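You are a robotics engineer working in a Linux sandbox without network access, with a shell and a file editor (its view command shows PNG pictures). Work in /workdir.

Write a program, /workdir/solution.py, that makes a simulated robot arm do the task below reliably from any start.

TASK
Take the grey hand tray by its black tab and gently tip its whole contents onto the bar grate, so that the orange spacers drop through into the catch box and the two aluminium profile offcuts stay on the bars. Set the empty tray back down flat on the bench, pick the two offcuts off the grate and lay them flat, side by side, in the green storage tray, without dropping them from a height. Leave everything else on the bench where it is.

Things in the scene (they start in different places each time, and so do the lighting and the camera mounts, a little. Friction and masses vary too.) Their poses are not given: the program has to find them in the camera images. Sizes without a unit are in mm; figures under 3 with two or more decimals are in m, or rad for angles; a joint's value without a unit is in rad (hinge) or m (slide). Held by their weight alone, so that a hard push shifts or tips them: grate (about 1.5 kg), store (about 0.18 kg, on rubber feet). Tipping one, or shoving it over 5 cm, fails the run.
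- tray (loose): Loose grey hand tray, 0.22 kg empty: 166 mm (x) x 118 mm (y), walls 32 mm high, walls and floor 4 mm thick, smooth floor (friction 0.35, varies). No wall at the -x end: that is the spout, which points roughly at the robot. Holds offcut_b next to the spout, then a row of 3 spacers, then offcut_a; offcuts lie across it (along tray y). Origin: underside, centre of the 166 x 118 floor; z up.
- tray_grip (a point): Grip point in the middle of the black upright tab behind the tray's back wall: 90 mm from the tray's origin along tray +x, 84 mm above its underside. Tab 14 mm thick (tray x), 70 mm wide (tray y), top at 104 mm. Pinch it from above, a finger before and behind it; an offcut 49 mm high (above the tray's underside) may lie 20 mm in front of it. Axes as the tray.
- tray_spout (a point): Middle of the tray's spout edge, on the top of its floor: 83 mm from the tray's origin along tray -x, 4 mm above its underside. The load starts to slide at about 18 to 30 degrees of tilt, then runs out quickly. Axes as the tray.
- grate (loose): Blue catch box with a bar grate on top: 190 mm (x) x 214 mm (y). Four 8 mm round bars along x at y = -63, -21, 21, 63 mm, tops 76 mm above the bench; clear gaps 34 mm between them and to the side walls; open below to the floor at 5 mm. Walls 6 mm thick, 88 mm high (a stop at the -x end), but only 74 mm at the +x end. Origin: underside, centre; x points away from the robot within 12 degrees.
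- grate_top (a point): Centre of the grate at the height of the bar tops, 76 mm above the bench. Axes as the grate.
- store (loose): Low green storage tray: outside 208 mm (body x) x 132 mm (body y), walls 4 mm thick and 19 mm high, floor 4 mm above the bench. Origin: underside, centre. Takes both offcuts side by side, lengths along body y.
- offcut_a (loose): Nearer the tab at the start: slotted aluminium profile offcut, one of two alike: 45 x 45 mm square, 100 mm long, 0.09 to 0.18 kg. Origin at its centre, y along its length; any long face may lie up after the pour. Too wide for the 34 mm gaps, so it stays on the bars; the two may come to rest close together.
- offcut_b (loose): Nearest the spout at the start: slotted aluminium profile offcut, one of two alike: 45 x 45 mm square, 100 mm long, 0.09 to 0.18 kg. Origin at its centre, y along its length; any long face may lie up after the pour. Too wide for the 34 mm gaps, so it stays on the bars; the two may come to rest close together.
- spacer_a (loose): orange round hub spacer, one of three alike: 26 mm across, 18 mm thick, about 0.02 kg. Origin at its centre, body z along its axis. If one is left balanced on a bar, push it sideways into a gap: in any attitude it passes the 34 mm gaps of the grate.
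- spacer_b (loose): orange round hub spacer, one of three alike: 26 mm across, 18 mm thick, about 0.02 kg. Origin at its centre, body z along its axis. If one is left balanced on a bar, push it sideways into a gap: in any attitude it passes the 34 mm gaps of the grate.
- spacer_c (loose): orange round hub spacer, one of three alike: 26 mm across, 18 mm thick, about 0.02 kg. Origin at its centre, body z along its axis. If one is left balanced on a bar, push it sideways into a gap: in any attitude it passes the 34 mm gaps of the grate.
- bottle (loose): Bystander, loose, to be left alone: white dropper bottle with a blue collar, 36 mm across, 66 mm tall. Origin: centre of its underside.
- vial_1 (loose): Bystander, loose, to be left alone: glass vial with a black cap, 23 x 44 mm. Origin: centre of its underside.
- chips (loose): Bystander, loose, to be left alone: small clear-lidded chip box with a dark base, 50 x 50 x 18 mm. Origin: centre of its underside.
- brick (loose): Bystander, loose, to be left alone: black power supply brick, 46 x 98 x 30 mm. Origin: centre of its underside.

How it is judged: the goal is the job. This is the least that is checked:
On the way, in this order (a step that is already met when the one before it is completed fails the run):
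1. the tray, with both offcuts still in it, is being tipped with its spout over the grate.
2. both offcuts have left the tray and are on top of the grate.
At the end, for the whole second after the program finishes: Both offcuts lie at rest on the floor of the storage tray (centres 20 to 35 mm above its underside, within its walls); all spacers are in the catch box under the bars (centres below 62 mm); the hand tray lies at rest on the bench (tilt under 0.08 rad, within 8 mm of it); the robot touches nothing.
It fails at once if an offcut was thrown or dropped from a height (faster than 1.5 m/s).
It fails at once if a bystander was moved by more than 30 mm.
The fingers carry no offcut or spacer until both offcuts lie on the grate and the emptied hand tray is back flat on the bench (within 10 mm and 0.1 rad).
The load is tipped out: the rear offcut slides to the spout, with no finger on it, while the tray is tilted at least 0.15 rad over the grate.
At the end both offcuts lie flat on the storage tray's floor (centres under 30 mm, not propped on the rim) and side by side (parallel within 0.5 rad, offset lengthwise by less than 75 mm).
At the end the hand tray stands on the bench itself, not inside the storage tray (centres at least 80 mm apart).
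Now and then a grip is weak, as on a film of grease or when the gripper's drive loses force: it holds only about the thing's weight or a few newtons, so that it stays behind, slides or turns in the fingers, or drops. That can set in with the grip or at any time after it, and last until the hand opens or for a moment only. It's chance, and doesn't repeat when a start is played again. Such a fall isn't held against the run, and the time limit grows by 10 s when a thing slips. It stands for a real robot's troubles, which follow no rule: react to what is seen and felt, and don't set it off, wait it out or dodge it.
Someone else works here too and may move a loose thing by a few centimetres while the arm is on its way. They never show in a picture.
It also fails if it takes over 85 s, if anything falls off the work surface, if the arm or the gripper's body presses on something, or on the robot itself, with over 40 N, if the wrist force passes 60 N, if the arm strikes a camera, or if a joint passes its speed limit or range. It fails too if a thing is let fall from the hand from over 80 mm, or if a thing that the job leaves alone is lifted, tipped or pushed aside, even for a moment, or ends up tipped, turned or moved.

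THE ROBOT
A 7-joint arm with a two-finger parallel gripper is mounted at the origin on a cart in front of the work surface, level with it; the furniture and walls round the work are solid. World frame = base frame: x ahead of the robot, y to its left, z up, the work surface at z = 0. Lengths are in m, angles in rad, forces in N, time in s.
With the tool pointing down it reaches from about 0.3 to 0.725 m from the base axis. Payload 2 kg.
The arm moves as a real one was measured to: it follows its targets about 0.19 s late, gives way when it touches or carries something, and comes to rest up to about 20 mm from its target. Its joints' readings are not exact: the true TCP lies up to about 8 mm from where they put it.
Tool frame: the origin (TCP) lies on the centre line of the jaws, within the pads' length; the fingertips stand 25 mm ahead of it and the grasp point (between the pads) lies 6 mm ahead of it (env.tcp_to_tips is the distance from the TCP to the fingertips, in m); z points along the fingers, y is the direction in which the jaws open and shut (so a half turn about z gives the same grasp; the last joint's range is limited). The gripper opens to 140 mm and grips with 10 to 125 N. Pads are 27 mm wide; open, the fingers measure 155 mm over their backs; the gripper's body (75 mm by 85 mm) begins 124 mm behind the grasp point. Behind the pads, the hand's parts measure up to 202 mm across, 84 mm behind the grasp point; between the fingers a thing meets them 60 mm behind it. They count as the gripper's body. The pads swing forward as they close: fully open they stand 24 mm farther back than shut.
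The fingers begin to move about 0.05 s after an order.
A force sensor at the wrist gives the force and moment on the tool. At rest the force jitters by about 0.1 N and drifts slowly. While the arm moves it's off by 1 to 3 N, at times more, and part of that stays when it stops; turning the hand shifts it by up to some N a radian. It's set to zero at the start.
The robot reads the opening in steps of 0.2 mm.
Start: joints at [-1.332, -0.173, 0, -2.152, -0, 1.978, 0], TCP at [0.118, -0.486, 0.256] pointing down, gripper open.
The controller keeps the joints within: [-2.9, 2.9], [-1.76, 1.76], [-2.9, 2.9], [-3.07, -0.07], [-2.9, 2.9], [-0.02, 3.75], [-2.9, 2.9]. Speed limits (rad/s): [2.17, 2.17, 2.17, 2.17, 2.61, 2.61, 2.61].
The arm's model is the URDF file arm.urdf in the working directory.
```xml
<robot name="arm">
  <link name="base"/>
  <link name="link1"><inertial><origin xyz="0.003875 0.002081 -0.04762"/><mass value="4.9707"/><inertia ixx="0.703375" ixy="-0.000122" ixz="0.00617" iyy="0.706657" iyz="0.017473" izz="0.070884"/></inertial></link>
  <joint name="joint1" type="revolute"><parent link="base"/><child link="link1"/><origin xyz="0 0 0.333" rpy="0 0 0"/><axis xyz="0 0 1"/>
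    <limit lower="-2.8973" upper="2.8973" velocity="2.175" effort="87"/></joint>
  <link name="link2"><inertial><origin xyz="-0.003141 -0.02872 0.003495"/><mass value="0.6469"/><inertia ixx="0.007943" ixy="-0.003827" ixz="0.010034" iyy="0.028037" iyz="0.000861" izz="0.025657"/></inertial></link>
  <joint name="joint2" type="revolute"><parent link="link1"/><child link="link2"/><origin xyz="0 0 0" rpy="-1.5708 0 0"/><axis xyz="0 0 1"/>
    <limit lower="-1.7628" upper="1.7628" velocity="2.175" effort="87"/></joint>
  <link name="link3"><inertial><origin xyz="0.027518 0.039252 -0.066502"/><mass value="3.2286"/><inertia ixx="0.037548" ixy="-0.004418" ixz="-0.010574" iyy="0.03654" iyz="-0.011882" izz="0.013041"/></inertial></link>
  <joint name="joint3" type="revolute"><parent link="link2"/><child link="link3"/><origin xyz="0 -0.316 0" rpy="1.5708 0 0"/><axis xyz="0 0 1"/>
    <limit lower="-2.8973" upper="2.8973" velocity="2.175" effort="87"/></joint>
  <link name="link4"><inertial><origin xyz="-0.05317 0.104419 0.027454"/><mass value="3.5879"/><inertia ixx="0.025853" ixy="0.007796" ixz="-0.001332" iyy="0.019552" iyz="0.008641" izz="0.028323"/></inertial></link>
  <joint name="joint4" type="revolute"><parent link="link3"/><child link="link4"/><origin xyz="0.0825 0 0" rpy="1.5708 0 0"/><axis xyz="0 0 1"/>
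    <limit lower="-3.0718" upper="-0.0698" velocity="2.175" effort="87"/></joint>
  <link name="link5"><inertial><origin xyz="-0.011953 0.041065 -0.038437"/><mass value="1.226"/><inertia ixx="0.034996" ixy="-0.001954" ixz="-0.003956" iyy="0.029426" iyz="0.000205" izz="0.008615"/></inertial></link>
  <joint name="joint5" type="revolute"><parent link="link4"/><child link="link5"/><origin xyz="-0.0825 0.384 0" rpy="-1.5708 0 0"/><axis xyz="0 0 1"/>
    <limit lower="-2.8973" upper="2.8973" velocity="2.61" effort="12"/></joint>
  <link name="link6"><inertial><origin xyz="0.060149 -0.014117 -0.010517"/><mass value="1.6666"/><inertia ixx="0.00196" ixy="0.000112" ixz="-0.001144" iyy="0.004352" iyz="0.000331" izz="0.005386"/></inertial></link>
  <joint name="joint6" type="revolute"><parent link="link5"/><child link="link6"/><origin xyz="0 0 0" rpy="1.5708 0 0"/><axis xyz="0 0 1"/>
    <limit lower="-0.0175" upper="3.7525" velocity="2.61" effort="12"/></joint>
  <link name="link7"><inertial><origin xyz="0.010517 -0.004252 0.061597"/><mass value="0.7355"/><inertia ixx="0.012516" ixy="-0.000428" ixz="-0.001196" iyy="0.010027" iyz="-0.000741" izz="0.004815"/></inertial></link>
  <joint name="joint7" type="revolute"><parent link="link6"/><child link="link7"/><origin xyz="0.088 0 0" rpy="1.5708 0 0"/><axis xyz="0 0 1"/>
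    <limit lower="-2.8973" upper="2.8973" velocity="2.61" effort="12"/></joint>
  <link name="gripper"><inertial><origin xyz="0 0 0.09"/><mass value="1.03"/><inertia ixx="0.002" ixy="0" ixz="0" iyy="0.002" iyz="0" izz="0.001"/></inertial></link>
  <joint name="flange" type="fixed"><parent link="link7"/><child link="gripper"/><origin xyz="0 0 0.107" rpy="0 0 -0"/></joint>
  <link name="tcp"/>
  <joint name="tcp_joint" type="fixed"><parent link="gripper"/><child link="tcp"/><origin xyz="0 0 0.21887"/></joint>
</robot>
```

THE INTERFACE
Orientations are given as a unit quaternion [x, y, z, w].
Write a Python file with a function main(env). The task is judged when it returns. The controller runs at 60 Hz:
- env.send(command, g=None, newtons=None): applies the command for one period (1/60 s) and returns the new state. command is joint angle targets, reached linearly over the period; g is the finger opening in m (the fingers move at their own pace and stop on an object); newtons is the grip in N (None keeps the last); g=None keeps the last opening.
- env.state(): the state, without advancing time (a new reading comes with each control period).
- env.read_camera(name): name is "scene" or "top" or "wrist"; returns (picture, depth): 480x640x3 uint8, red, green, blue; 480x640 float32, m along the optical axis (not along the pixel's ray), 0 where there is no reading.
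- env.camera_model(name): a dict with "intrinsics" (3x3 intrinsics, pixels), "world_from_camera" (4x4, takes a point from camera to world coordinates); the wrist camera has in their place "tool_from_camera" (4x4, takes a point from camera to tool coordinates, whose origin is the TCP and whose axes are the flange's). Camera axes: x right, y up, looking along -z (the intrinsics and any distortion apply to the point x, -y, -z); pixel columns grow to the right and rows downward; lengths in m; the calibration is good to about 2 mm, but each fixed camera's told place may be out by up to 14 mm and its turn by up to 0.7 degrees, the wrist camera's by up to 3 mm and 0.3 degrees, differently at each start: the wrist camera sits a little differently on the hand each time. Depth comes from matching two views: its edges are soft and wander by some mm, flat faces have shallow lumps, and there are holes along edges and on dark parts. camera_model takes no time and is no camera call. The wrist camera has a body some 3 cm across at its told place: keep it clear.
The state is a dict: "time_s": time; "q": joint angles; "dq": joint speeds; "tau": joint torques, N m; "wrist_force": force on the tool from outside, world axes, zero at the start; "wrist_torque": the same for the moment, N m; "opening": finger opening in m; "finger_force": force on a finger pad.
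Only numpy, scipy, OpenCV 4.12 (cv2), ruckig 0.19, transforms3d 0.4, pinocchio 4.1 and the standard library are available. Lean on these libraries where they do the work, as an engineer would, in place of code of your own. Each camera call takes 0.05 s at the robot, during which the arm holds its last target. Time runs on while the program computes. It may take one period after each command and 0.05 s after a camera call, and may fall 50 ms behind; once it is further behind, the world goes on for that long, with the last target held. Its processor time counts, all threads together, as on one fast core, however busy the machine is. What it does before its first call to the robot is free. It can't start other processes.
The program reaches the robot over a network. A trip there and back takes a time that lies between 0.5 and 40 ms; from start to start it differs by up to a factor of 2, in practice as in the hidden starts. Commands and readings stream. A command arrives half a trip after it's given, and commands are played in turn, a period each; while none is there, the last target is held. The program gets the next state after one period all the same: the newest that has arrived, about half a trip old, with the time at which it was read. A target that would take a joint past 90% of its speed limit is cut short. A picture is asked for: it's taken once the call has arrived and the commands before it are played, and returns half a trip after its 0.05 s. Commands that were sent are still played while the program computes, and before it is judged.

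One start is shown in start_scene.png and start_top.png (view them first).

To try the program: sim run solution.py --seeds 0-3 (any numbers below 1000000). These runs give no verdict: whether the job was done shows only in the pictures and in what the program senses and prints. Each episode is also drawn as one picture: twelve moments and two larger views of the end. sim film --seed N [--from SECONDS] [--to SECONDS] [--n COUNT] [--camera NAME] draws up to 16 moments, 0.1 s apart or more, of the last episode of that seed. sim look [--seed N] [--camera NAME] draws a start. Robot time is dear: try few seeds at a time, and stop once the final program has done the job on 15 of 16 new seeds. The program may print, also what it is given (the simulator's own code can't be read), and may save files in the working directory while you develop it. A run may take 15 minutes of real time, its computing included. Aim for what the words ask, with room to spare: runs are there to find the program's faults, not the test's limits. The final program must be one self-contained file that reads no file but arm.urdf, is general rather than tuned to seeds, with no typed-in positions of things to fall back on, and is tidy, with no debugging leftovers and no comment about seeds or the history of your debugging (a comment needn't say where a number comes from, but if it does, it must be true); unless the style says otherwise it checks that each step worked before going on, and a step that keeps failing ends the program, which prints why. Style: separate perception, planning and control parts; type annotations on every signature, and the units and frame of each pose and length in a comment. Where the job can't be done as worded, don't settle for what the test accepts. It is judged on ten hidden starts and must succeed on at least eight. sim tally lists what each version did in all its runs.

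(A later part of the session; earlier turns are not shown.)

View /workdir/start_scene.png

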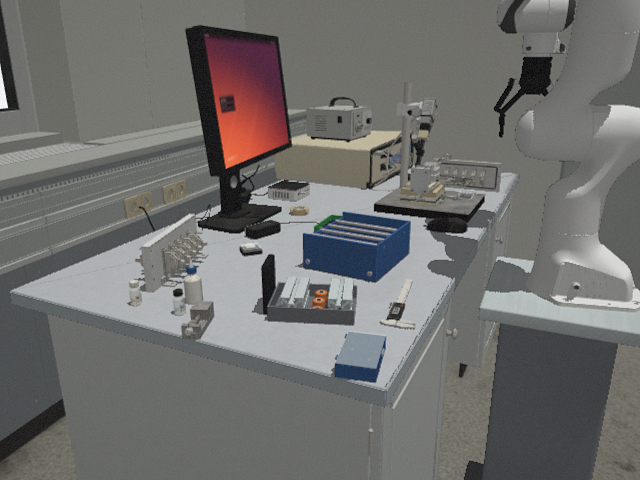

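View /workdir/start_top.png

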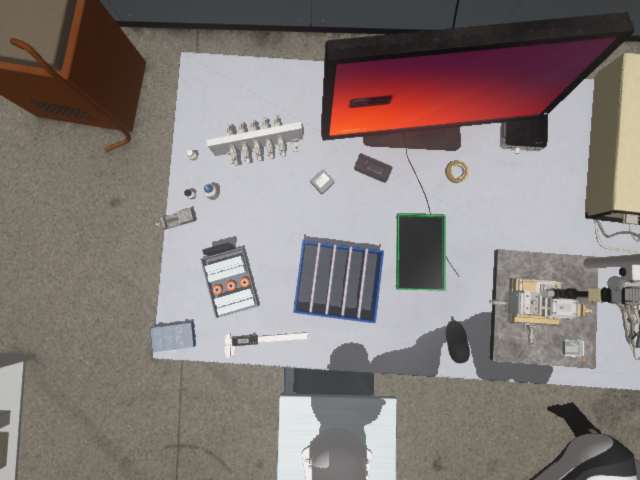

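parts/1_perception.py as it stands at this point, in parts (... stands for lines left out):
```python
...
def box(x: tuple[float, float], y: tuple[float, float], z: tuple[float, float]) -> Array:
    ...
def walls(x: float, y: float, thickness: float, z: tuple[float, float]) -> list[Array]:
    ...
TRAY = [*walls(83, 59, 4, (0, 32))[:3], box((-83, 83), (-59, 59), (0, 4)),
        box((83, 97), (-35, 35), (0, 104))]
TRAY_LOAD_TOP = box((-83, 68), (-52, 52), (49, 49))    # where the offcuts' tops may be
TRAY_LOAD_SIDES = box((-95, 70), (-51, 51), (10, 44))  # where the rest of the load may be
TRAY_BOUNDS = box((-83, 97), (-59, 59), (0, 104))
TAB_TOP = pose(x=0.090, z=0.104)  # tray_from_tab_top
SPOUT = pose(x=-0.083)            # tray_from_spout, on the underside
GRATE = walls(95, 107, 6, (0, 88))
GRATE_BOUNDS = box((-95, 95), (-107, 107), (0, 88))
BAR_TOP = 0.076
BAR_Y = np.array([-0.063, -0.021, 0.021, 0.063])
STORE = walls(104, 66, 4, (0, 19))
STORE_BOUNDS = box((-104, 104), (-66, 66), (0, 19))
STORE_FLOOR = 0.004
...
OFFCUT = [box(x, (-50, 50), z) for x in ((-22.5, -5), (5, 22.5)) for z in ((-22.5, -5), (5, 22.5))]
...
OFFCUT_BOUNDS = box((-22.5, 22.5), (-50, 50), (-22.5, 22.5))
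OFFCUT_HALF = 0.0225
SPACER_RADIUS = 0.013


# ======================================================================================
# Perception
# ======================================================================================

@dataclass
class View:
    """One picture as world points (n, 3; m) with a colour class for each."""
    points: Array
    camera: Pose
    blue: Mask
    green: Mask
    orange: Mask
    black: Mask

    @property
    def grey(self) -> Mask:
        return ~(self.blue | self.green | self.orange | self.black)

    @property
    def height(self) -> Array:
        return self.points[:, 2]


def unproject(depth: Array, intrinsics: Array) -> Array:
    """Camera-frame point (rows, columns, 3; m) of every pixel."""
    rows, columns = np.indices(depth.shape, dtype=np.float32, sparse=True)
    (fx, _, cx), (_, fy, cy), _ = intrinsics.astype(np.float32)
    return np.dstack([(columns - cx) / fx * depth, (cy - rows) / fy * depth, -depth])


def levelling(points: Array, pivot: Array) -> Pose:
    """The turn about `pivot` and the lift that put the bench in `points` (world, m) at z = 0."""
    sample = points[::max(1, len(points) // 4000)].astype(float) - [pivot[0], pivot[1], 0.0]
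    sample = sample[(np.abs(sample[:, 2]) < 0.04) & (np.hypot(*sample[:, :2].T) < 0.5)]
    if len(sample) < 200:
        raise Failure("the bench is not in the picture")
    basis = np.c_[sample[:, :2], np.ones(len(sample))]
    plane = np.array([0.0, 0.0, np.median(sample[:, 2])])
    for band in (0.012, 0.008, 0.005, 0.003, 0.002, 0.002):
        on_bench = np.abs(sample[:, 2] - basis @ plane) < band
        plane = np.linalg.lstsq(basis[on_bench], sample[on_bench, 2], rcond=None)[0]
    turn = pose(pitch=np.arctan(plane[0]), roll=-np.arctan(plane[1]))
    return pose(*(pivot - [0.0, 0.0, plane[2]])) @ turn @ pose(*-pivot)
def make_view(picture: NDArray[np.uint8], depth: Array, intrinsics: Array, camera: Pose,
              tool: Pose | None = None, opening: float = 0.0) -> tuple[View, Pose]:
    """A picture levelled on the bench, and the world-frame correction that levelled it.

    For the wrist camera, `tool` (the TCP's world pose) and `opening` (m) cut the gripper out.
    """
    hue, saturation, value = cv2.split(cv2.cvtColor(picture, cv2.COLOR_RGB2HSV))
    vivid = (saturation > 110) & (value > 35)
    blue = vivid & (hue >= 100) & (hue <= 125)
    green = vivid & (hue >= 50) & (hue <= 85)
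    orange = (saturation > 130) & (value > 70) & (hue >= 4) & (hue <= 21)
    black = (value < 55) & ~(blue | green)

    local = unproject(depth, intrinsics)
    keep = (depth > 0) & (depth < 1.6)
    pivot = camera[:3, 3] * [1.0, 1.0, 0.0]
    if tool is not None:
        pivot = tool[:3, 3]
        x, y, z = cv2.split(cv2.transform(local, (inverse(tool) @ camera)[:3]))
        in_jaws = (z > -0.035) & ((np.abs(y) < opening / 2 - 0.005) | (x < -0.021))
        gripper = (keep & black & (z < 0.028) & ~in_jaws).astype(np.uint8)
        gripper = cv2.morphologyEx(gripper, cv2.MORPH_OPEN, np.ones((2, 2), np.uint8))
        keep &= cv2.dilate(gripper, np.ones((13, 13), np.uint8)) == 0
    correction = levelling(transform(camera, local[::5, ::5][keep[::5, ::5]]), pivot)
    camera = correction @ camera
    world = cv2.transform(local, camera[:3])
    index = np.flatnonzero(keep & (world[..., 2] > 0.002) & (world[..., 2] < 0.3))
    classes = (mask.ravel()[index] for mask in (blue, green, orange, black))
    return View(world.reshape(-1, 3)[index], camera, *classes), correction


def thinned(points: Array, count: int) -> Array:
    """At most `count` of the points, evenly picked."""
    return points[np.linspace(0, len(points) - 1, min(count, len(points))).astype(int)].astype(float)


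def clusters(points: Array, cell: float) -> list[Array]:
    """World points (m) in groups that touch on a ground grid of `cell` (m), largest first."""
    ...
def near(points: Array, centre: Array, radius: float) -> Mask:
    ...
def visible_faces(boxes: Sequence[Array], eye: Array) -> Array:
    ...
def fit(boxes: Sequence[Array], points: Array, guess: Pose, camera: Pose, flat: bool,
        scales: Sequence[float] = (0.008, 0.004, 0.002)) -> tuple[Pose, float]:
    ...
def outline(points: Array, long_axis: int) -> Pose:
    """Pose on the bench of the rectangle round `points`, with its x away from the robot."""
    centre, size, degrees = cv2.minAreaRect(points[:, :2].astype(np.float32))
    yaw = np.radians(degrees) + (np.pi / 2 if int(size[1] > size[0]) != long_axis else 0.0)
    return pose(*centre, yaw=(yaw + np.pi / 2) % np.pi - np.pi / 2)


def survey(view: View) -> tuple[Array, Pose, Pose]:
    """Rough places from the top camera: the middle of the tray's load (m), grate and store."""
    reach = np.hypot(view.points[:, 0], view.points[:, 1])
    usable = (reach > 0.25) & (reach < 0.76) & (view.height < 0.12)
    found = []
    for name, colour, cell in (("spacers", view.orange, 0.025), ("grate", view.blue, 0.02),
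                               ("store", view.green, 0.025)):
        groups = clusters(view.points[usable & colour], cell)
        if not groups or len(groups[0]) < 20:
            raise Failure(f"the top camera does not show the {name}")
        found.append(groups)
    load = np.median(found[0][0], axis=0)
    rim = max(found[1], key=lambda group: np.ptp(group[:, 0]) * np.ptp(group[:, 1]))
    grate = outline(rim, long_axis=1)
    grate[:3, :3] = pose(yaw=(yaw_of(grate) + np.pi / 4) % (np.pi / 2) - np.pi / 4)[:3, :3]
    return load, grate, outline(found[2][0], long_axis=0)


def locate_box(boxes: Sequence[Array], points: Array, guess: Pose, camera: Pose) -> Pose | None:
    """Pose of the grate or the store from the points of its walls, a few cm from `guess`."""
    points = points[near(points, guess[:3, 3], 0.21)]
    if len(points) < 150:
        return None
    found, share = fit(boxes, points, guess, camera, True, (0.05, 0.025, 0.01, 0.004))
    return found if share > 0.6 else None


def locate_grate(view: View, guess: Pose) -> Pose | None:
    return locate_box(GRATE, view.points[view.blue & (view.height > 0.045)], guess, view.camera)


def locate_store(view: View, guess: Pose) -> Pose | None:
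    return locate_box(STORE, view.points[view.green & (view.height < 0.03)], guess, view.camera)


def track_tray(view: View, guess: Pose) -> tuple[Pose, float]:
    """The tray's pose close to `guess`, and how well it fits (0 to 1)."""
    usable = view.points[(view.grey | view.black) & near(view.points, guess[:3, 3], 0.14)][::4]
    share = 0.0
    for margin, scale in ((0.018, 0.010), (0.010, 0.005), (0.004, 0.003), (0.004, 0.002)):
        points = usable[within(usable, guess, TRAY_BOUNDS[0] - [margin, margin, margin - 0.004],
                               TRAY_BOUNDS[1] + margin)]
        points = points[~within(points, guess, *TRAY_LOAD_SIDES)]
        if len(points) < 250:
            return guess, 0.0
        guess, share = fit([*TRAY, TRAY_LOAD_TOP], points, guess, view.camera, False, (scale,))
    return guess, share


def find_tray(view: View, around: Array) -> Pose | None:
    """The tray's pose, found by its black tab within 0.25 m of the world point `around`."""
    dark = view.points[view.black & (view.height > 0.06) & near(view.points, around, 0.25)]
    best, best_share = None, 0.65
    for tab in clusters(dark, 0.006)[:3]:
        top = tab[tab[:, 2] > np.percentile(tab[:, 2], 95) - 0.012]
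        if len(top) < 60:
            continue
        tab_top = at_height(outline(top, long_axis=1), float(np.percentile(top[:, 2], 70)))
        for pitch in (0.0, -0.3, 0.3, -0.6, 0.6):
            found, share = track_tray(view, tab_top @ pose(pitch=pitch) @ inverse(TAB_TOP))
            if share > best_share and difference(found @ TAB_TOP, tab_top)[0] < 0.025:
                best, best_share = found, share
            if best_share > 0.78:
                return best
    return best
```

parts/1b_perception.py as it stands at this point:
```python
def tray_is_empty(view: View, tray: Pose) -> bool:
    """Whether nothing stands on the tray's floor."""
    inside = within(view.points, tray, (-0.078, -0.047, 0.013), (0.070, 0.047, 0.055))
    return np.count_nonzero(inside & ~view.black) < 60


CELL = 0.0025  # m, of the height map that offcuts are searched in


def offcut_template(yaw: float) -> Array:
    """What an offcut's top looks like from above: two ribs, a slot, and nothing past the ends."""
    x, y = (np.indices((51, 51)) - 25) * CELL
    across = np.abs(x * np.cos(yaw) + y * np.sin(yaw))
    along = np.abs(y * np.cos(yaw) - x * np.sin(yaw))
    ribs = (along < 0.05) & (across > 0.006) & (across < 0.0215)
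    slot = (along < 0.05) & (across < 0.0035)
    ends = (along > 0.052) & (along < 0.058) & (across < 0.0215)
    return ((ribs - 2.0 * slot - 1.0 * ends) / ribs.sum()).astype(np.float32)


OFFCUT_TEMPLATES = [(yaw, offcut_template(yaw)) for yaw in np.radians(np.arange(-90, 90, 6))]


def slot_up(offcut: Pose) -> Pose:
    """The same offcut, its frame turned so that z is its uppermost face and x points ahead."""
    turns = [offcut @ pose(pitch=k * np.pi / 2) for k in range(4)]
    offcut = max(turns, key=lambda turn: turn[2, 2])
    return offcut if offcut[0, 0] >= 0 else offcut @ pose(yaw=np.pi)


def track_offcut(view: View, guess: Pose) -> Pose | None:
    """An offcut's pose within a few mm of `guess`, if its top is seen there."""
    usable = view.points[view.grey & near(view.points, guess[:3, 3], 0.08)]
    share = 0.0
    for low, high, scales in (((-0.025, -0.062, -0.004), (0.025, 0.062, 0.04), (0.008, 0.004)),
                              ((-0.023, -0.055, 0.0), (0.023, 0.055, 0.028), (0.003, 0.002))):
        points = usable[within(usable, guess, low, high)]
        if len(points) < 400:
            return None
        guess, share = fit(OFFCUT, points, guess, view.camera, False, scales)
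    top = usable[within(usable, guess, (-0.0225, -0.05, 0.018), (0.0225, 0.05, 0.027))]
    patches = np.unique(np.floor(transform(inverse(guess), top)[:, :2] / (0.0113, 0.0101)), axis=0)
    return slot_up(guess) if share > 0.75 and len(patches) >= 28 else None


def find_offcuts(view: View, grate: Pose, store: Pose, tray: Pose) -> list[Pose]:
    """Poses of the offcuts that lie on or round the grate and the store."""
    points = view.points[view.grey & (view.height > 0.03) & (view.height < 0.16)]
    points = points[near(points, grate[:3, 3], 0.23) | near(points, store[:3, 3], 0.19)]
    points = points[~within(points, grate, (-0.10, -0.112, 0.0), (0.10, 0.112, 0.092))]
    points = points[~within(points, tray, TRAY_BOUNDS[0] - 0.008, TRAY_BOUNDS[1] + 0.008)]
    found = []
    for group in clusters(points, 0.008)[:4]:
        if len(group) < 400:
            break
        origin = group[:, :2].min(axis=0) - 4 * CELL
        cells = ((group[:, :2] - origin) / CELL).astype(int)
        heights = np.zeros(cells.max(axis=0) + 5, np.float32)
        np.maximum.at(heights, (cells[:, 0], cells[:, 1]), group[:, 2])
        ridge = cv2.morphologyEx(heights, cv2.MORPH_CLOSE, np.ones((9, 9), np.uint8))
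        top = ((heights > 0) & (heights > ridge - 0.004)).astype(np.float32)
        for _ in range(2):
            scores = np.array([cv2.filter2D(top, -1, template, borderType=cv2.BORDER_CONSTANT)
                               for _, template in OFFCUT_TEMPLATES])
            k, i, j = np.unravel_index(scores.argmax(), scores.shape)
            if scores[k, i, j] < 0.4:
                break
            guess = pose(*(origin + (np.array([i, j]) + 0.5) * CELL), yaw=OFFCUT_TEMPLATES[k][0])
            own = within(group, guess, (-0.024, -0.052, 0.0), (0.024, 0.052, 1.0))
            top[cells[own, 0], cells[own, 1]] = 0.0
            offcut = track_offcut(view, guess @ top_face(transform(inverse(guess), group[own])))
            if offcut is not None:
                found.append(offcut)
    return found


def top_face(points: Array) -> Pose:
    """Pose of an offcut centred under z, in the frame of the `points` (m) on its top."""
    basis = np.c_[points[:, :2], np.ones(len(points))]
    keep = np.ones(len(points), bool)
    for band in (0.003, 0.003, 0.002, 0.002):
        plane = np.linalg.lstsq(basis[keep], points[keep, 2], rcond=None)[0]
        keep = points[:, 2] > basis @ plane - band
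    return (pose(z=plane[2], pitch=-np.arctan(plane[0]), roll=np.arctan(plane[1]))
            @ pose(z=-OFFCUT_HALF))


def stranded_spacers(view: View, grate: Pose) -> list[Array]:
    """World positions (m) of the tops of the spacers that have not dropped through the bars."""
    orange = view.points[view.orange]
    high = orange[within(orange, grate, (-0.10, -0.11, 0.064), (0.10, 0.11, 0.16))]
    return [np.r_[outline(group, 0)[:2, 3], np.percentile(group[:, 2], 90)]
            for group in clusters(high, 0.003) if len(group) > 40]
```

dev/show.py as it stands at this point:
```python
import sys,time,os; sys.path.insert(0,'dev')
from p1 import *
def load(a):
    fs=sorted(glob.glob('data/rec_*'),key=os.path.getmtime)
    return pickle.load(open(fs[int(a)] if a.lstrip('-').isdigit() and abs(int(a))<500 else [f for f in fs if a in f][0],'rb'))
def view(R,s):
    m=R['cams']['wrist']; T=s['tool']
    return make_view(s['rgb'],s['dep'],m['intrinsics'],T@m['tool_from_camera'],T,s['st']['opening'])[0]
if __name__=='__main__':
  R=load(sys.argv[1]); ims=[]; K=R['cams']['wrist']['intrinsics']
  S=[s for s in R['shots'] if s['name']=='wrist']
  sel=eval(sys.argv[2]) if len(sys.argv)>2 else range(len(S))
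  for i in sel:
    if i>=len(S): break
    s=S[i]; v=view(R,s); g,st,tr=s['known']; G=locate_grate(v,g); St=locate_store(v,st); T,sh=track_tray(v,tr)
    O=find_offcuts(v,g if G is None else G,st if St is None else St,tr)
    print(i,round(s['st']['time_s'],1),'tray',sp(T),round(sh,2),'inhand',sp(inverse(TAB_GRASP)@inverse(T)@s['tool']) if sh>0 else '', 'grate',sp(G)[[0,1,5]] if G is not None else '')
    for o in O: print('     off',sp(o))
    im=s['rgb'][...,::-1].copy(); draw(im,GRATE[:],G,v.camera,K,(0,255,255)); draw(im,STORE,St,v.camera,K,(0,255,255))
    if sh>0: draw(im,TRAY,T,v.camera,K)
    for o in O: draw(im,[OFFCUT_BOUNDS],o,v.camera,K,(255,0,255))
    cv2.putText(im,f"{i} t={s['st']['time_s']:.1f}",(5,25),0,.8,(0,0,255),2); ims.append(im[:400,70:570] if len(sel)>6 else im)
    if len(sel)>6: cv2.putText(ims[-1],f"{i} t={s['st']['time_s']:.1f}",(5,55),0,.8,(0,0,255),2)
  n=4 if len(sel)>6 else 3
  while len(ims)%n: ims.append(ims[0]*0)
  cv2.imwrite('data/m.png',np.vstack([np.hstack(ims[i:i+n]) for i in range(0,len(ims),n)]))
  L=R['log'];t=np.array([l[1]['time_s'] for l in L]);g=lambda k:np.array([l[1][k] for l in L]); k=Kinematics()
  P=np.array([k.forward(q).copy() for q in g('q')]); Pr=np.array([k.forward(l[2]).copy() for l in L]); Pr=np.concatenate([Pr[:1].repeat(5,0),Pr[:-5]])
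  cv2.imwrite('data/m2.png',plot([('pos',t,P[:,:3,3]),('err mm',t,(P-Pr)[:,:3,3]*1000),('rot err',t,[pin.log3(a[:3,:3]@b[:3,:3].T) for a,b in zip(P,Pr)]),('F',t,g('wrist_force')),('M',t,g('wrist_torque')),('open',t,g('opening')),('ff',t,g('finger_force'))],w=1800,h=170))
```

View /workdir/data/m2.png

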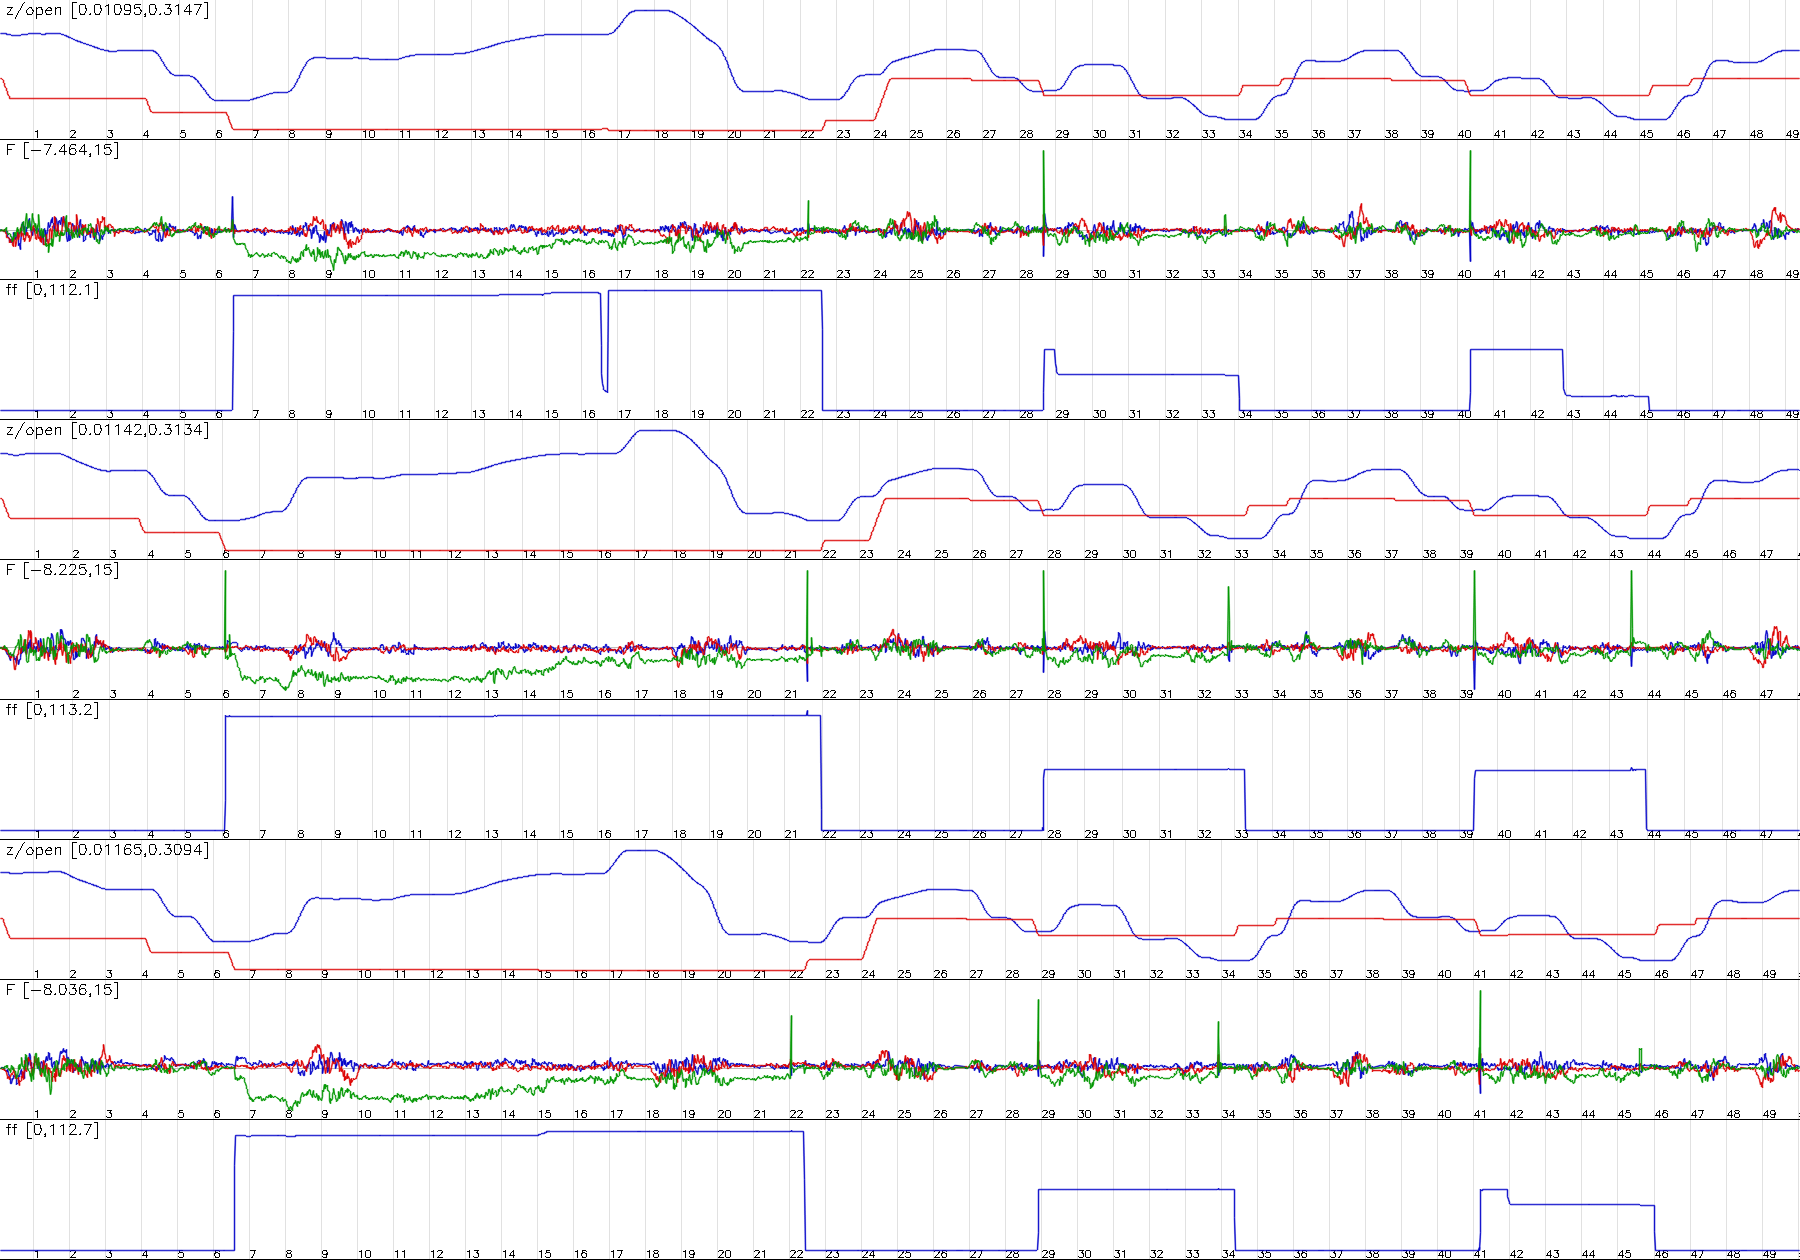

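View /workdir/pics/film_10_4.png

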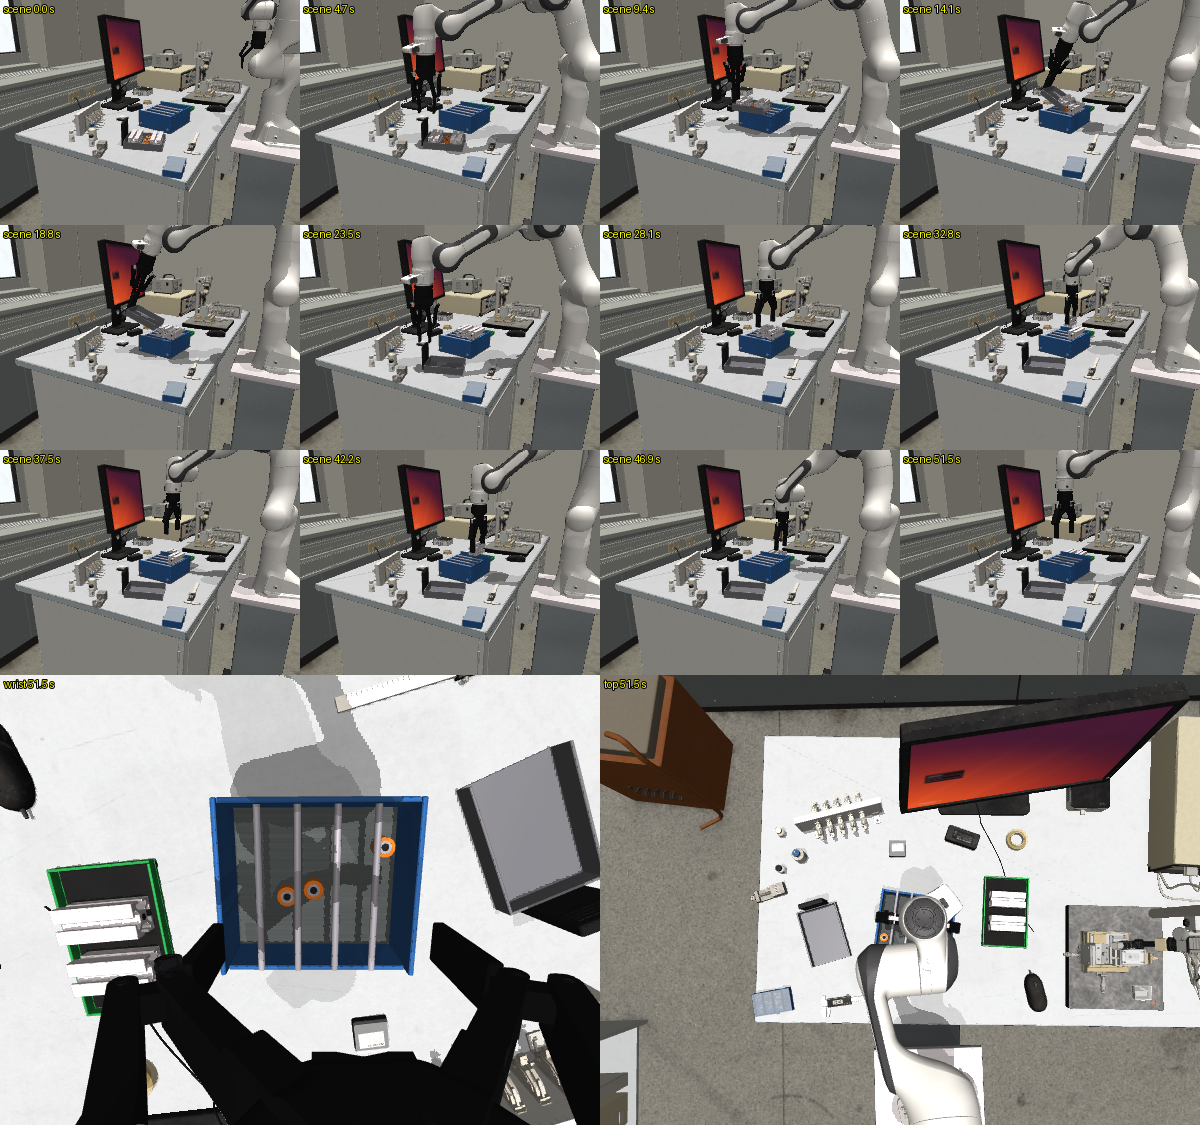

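```bash
cd /workdir; python - <<'E'
def sub(p,a,b):
    s=open(p).read(); assert a in s,(p,a); open(p,'w').write(s.replace(a,b))
p='parts/1_perception.py'; s=open(p).read()
a=s.index('@dataclass\nclass View'); b=s.index('def unproject')
s=s[:a]+'''@dataclass
class View:
    """What a picture shows above the bench: world points (n, 3; m) and their colour classes."""
    points: Array
    camera: Pose
    blue: Mask
    green: Mask
    orange: Mask
    dark: Mask

    @property
    def grey(self) -> Mask:
        """Points of no marked colour, from black to white."""
        return ~(self.blue | self.green | self.orange)

    @property
    def height(self) -> Array:
        return self.points[:, 2]


def colour_classes(colours: NDArray[np.uint8],
                   bench: NDArray[np.uint8]) -> tuple[Mask, Mask, Mask, Mask]:
    """Blue, green, orange and dark among `colours` (n, 3), with the `bench` taken as white."""
    white = np.percentile(bench, 85, axis=0).astype(np.float32)
    r, g, b = colours.T / white[:, None]
    value = np.maximum(np.maximum(r, g), b)
    blue = (b - r > np.maximum(0.2 * value, 0.06)) & (b > g)
    green = g - np.maximum(r, b) > np.maximum(0.15 * value, 0.05)
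    orange = (r - b > np.maximum(0.35 * value, 0.15)) & (r - g > 0.18 * value)
    return blue, green, orange, (value < 0.5) & ~(blue | green | orange)


'''+s[b:]
a=s.index('    hue, saturation'); b=s.index('def thinned')
s=s[:a]+'''    local = unproject(depth, intrinsics)
    keep = (depth > 0) & (depth < 1.6)
    pivot = camera[:3, 3] * [1.0, 1.0, 0.0]
    if tool is not None:
        pivot = tool[:3, 3]
        x, y, z = cv2.split(cv2.transform(local, (inverse(tool) @ camera)[:3]))
        in_jaws = (z > -0.035) & ((np.abs(y) < opening / 2 - 0.005) | (np.abs(x) > 0.021))
        gripper = keep & (z < 0.028) & (np.abs(x) < 0.06) & (np.abs(y) < 0.115) & ~in_jaws
        keep &= cv2.dilate(gripper.astype(np.uint8), np.ones((11, 11), np.uint8)) == 0
    correction = levelling(transform(camera, local[::5, ::5][keep[::5, ::5]]), pivot)
    camera = correction @ camera
    world = cv2.transform(local, camera[:3])
    height = world[..., 2]
    index = np.flatnonzero(keep & (height > 0.002) & (height < 0.3))
    bench = picture[::5, ::5][(keep & (np.abs(height) < 0.003))[::5, ::5]]
    classes = colour_classes(picture.reshape(-1, 3)[index], bench)
    return View(world.reshape(-1, 3)[index], camera, *classes), correction


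'''+s[b:]
a=s.index('def survey'); b=s.index('def locate_box')
s=s[:a]+'''def survey(view: View) -> tuple[Pose, Pose, Pose]:
    """Rough poses of the tray, the grate and the store, from the top camera."""
    def widest(name: str, colour: Mask, reach: float) -> Array:
        usable = colour & near(view.points, np.zeros(2), reach) & (view.height < 0.12)
        groups = [group for group in clusters(view.points[usable], 0.02) if len(group) > 15]
        if not groups:
            raise Failure(f"the top camera does not show the {name}")
        return max(groups, key=lambda group: np.ptp(group[:, :2], axis=0).sum())

    x, y, _ = np.median(widest("spacers", view.orange, 0.70), axis=0)
    tray = pose(x, y, yaw=np.arctan2(y, x) / 2)  # its spout points roughly at the robot
    grate = outline(widest("grate", view.blue, 0.78), long_axis=1)
    if abs(yaw_of(grate)) > np.pi / 4:  # too nearly square to tell by its sides
        grate = grate @ pose(yaw=-np.copysign(np.pi / 2, yaw_of(grate)))
    return tray, grate, outline(widest("store", view.green, 0.78), long_axis=0)


'''+s[b:]
a=s.index('def find_tray')
s=s[:a]+'''def find_tray(view: View, around: Pose) -> Pose | None:
    """The tray's pose, found by its black tab within 0.25 m of the world pose `around`."""
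    dark = view.points[view.dark & (view.height > 0.06) & near(view.points, around[:3, 3], 0.25)]
    groups = [group for group in clusters(dark, 0.006)[:6] if len(group) > 100]
    best, best_share = None, 0.0
    for tab in sorted(groups, key=lambda group: -np.percentile(group[:, 2], 95))[:3]:
        top = tab[tab[:, 2] > np.percentile(tab[:, 2], 95) - 0.010]
        tab_top = at_height(outline(top, long_axis=1), float(np.percentile(top[:, 2], 70)))
        for pitch in (0.0, -0.25, 0.25, -0.5, 0.5):
            found, share = fit_tray(view, tab_top @ pose(pitch=pitch) @ inverse(TAB_TOP))
            if share > best_share and difference(found @ TAB_TOP, tab_top)[0] < 0.025:
                best, best_share = found, share
            if best_share > 0.8:
                return best
    return best if best_share > GOOD_FIT else None


'''
s=s.replace('def track_tray(view: View, guess: Pose) -> tuple[Pose, float]:','GOOD_FIT = 0.7  # share of a thing\'s points that must lie on its model\n\n\ndef fit_tray(view: View, guess: Pose) -> tuple[Pose, float]:')
s=s.replace('(view.grey | view.black) &','view.grey &')
s=s.replace('''    if len(points) < 150:
        return None''','''    if len(points) < 150 or np.ptp(points[:, :2], axis=0).min() < 0.06:
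        return None''')
open(p,'w').write(s)
sub('parts/1b_perception.py','inside & ~view.black','inside')
sub('dev/show.py','track_tray','fit_tray')
E
cat > dev/t2.py <<'E'
import sys; sys.path.insert(0,'dev')
from show import *
ims=[]
for f in sorted(glob.glob('pics/look_*'))[:20]:
  im=cv2.imread(f)[100:400,130:530]; c=im[...,::-1].reshape(-1,3); b,g,o,d=colour_classes(c,im[20:250:5,60:350:5,::-1].reshape(-1,3))
  out=np.full_like(c,255); out[d]=200; out[b]=(255,0,0); out[g]=(0,170,0); out[o]=(0,100,255); ims.append(out.reshape(im.shape))
cv2.imwrite('data/m.png',np.vstack([np.hstack(ims[i*5:i*5+5]) for i in range(4)]))
R=load('9215808377'); S=[s for s in R['shots'] if s['name']=='wrist']; m=R['cams']['wrist']
for i in (1,11,9,3):
  s=S[i]; P=transform(m['tool_from_camera'],unproject(s['dep'],m['intrinsics'])); k=(s['dep']>0)&(s['rgb'].max(2)<40)&(P[...,2]<.03)&(abs(P[...,0])<.05); P=P[k]
  print(round(s['st']['opening'],3),[(z,int(1000*np.percentile(-P[(abs(P[:,2]-z/1000)<.004)&(P[:,1]<0)][:,1],98)),int(1000*np.percentile(-P[(abs(P[:,2]-z/1000)<.004)&(P[:,1]<0)][:,0],98))) for z in range(10,-110,-10) if ((abs(P[:,2]-z/1000)<.004)&(P[:,1]<0)).sum()>10])
for f in sorted(glob.glob('data/rec_*'))[2:]:
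  R=pickle.load(open(f,'rb')); m=R['cams']['top']; s=R['shots'][0]; print(f,[sp(x)[[0,1,5]] for x in survey(make_view(s['rgb'],s['dep'],m['intrinsics'],m['world_from_camera'])[0])])
  for s in R['shots'][1:]:
    t=time.time(); v=view(R,s); t1=time.time()-t; g,st,tr=s['known']; T,sh=fit_tray(v,tr); F=find_tray(v,tr); G=locate_grate(v,g)
    e=[]
    if G is not None: 
      for d in ((.05,0),(-.05,0),(0,.05),(0,-.05,0,.2)):
        x=locate_grate(v,G@pose(*d)); e.append(None if x is None else int(difference(x,G)[0]*1000))
    print('   %.1f %.3f sh %.2f'%(s['st']['time_s'],t1,sh),None if F is None else np.round(difference(F,T),3),'in',int(within(v.points,T,(-0.078, -0.047, 0.013), (0.070, 0.047, 0.055)).sum()),'off',len(find_offcuts(v,g if G is None else G,st,tr)),e)
E
python dev/t2.py
```

View /workdir/data/m.png

```text
0.056 [(10, 34, 13), (0, 34, 13), (-10, 39, 13), (-20, 37, 12), (-30, 39, 12), (-40, 51, 12), (-50, 52, 12), (-60, 59, 12), (-70, 59, 12), (-80, 62, 12), (-90, 60, 11), (-100, 60, 12)]
0.098 [(0, 63, 10), (-10, 60, 13), (-20, 57, 12), (-30, 54, 12), (-40, 56, 13), (-50, 56, 13), (-60, 76, 12), (-70, 79, 12), (-80, 78, 12), (-90, 76, 12), (-100, 73, 12)]
0.14 [(-10, 75, 13), (-20, 76, 13), (-30, 76, 13), (-40, 80, 13), (-50, 80, 12), (-60, 79, 12), (-70, 106, 12), (-80, 99, 12), (-90, 96, 12), (-100, 88, 12)]
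0.011 [(10, 11, 33), (0, 14, 33), (-10, 13, 33), (-20, 11, 31), (-30, 19, 12), (-40, 16, 13), (-50, 39, 12), (-60, 38, 12), (-70, 43, 12), (-80, 45, 12), (-90, 46, 12), (-100, 48, 12)]
data/rec_9215808377.pkl [array([0.4628, 0.3312, 0.3106]), array([ 0.4946,  0.0171, -0.1995]), array([ 0.5675, -0.2091,  0.0363])]
   4.0 0.020 sh 0.85 [0.    0.007] in 8899 off 0 []
   5.2 0.016 sh 0.87 [0.001 0.006] in 12378 off 0 []
   6.3 0.014 sh 0.86 [0.    0.003] in 17393 off 0 []
   7.9 0.018 sh 0.88 None in 18527 off 0 []
   10.9 0.023 sh 0.88 None in 18370 off 0 [0, 0, 0, 0]
   12.4 0.016 sh 0.87 None in 18552 off 0 [0, 0, 0, 0]
   18.1 0.020 sh 0.98 None in 1 off 0 [50, 0, 0, 0]
   21.6 0.014 sh 0.97 [0.1   0.948] in 0 off 0 []
   24.5 0.014 sh 0.96 [0.    0.003] in 0 off 0 []
   27.1 0.015 sh 0.97 None in 89 off 2 [0, 0, 0, 0]
   28.2 0.015 sh 0.96 None in 140 off 2 [0, 0, 0, 0]
   32.1 0.018 sh 0.00 None in 0 off 1 [0, 0, 0, 0]
   36.0 0.012 sh 0.00 None in 0 off 1 [0, 0, 0, 0]
   37.6 0.014 sh 0.97 None in 89 off 1 [0, 0, 0, 0]
   38.8 0.011 sh 0.98 None in 112 off 1 [0, 0, 0, 0]
   42.5 0.012 sh 0.00 None in 0 off 2 [0, 0, 0, 0]
   46.8 0.013 sh 0.00 None in 0 off 2 [0, 0, 0, 0]
   48.3 0.012 sh 0.97 None in 79 off 1 [0, 0, 0, 0]
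data/rec_9215850876.pkl [array([0.4445, 0.2931, 0.2915]), array([0.4697, 0.0692, 0.1861]), array([ 0.508 , -0.2229, -0.0196])]
   3.8 0.009 sh 0.86 [0.002 0.018] in 9492 off 0 [0, 0, 0, 0]
   5.1 0.009 sh 0.80 [0.006 0.033] in 5465 off 0 [0, 0, 0, 0]
data/rec_9215913033.pkl [array([0.466 , 0.2697, 0.2623]), array([0.4536, 0.0015, 0.0251]), array([ 0.4992, -0.2531, -0.0843])]
   3.7 0.010 sh 0.86 [0.001 0.005] in 8679 off 0 [0, 0, 0, 0]
   4.8 0.011 sh 0.87 [0.001 0.003] in 12380 off 0 []
   5.8 0.010 sh 0.90 [0.    0.002] in 17802 off 0 []
   7.3 0.010 sh 0.89 None in 19119 off 0 []
   10.0 0.016 sh 0.89 None in 19117 off 0 [0, 0, 0, 0]
   11.8 0.015 sh 0.89 None in 19172 off 0 [0, 0, 0, 0]
   17.7 0.016 sh 0.97 [0.093 1.523] in 6 off 0 [50, 0, 0, 0]
   20.7 0.016 sh 0.97 [0.056 1.188] in 0 off 0 []
   23.2 0.014 sh 0.95 [0.    0.001] in 0 off 0 []
   25.7 0.015 sh 0.97 None in 6 off 2 [0, 0, 0, 0]
   26.9 0.013 sh 1.00 None in 27 off 2 [0, 0, 0, 0]
   31.4 0.012 sh 0.00 None in 0 off 1 []
   35.4 0.016 sh 0.00 None in 0 off 1 [0, 0, 0, 0]
   37.1 0.016 sh 0.98 None in 8 off 2 [0, 0, 0, 0]
   38.3 0.015 sh 0.99 [0.044 0.301] in 0 off 2 [0, 0, 0, 0]
   42.2 0.016 sh 0.00 None in 0 off 2 [0, 0, 0, 0]
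   46.4 0.014 sh 0.00 None in 0 off 2 [0, 0, 0, 0]
   48.1 0.017 sh 0.97 None in 9 off 2 [0, 0, 0, 0]
data/rec_9215920086.pkl [array([0.4418, 0.321 , 0.3142]), array([ 0.4741,  0.0204, -0.1662]), array([ 0.5554, -0.2184, -0.1096])]
   4.0 0.011 sh 0.89 [0.001 0.002] in 9283 off 0 [0, 0, 0, 0]
   5.1 0.011 sh 0.86 [0.    0.002] in 12523 off 0 []
   6.2 0.011 sh 0.90 [0.    0.004] in 17771 off 0 []
   7.7 0.011 sh 0.90 [0.016 0.237] in 19397 off 0 []
   10.7 0.014 sh 0.90 None in 19483 off 0 [0, 0, 0, 0]
   12.1 0.013 sh 0.87 None in 19420 off 0 [0, 0, 0, 0]
   17.8 0.014 sh 0.97 None in 0 off 0 [50, 0, 0, 0]
   21.3 0.015 sh 0.96 None in 0 off 0 []
   24.0 0.013 sh 0.94 [0.    0.002] in 0 off 0 []
   26.5 0.020 sh 0.97 [0.005 0.073] in 69 off 2 [0, 0, 0, 0]
   27.6 0.016 sh 0.97 None in 117 off 2 [0, 0, 0, 0]
   32.2 0.017 sh 0.00 None in 0 off 1 [0, 0, 0, 0]
   36.3 0.012 sh 0.00 None in 0 off 1 [0, 0, 0, 0]
   38.0 0.015 sh 0.97 [0.    0.005] in 58 off 1 [0, 0, 0, 0]
   39.3 0.015 sh 0.98 None in 99 off 1 [0, 0, 0, 0]
   43.5 0.017 sh 0.00 None in 0 off 2 [0, 0, 0, 0]
   47.7 0.019 sh 0.00 None in 0 off 2 [0, 0, 0, 0]
   49.4 0.018 sh 0.98 [0.    0.002] in 49 off 1 [0, 0, 0, 0]
data/rec_9215921366.pkl [array([0.4717, 0.3131, 0.293 ]), array([ 0.4958,  0.034 , -0.1766]), array([ 0.5319, -0.2372, -0.0823])]
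   4.0 0.017 sh 0.88 [0.    0.004] in 9131 off 0 [0, 0, 0, 43]
   5.1 0.022 sh 0.90 [0.    0.005] in 12480 off 0 []
   6.3 0.024 sh 0.89 [0.    0.004] in 17659 off 0 []
   7.8 0.014 sh 0.91 None in 19220 off 0 []
   10.7 0.020 sh 0.90 None in 19147 off 0 [0, 0, 0, 0]
   12.2 0.031 sh 0.90 None in 19240 off 0 [0, 0, 0, 0]
   17.8 0.023 sh 0.97 None in 4 off 0 [50, 0, 0, 0]
   21.1 0.020 sh 0.96 [0.047 1.07 ] in 7 off 0 []
   23.9 0.045 sh 0.94 [0.    0.004] in 0 off 0 [0, 0, 0, 0]
   26.7 0.014 sh 0.97 [0.    0.003] in 30 off 2 [0, 0, 0, 0]
   27.9 0.016 sh 0.98 None in 81 off 2 [0, 0, 0, 0]
   32.5 0.018 sh 0.00 None in 0 off 1 [0, 0, 0, 0]
   36.7 0.019 sh 0.00 None in 0 off 1 [0, 0, 0, 0]
   38.3 0.018 sh 0.98 [0.008 0.107] in 29 off 2 [0, 0, 0, 0]
   40.1 0.017 sh 0.98 [0.277 0.426] in 31 off 2 [0, 0, 0, 0]
   44.2 0.019 sh 0.00 None in 0 off 2 [0, 0, 0, 0]
   48.5 0.019 sh 0.00 None in 0 off 2 [0, 0, 0, 0]
   50.1 0.020 sh 0.97 [0.    0.004] in 27 off 2 [0, 0, 0, 0]
```

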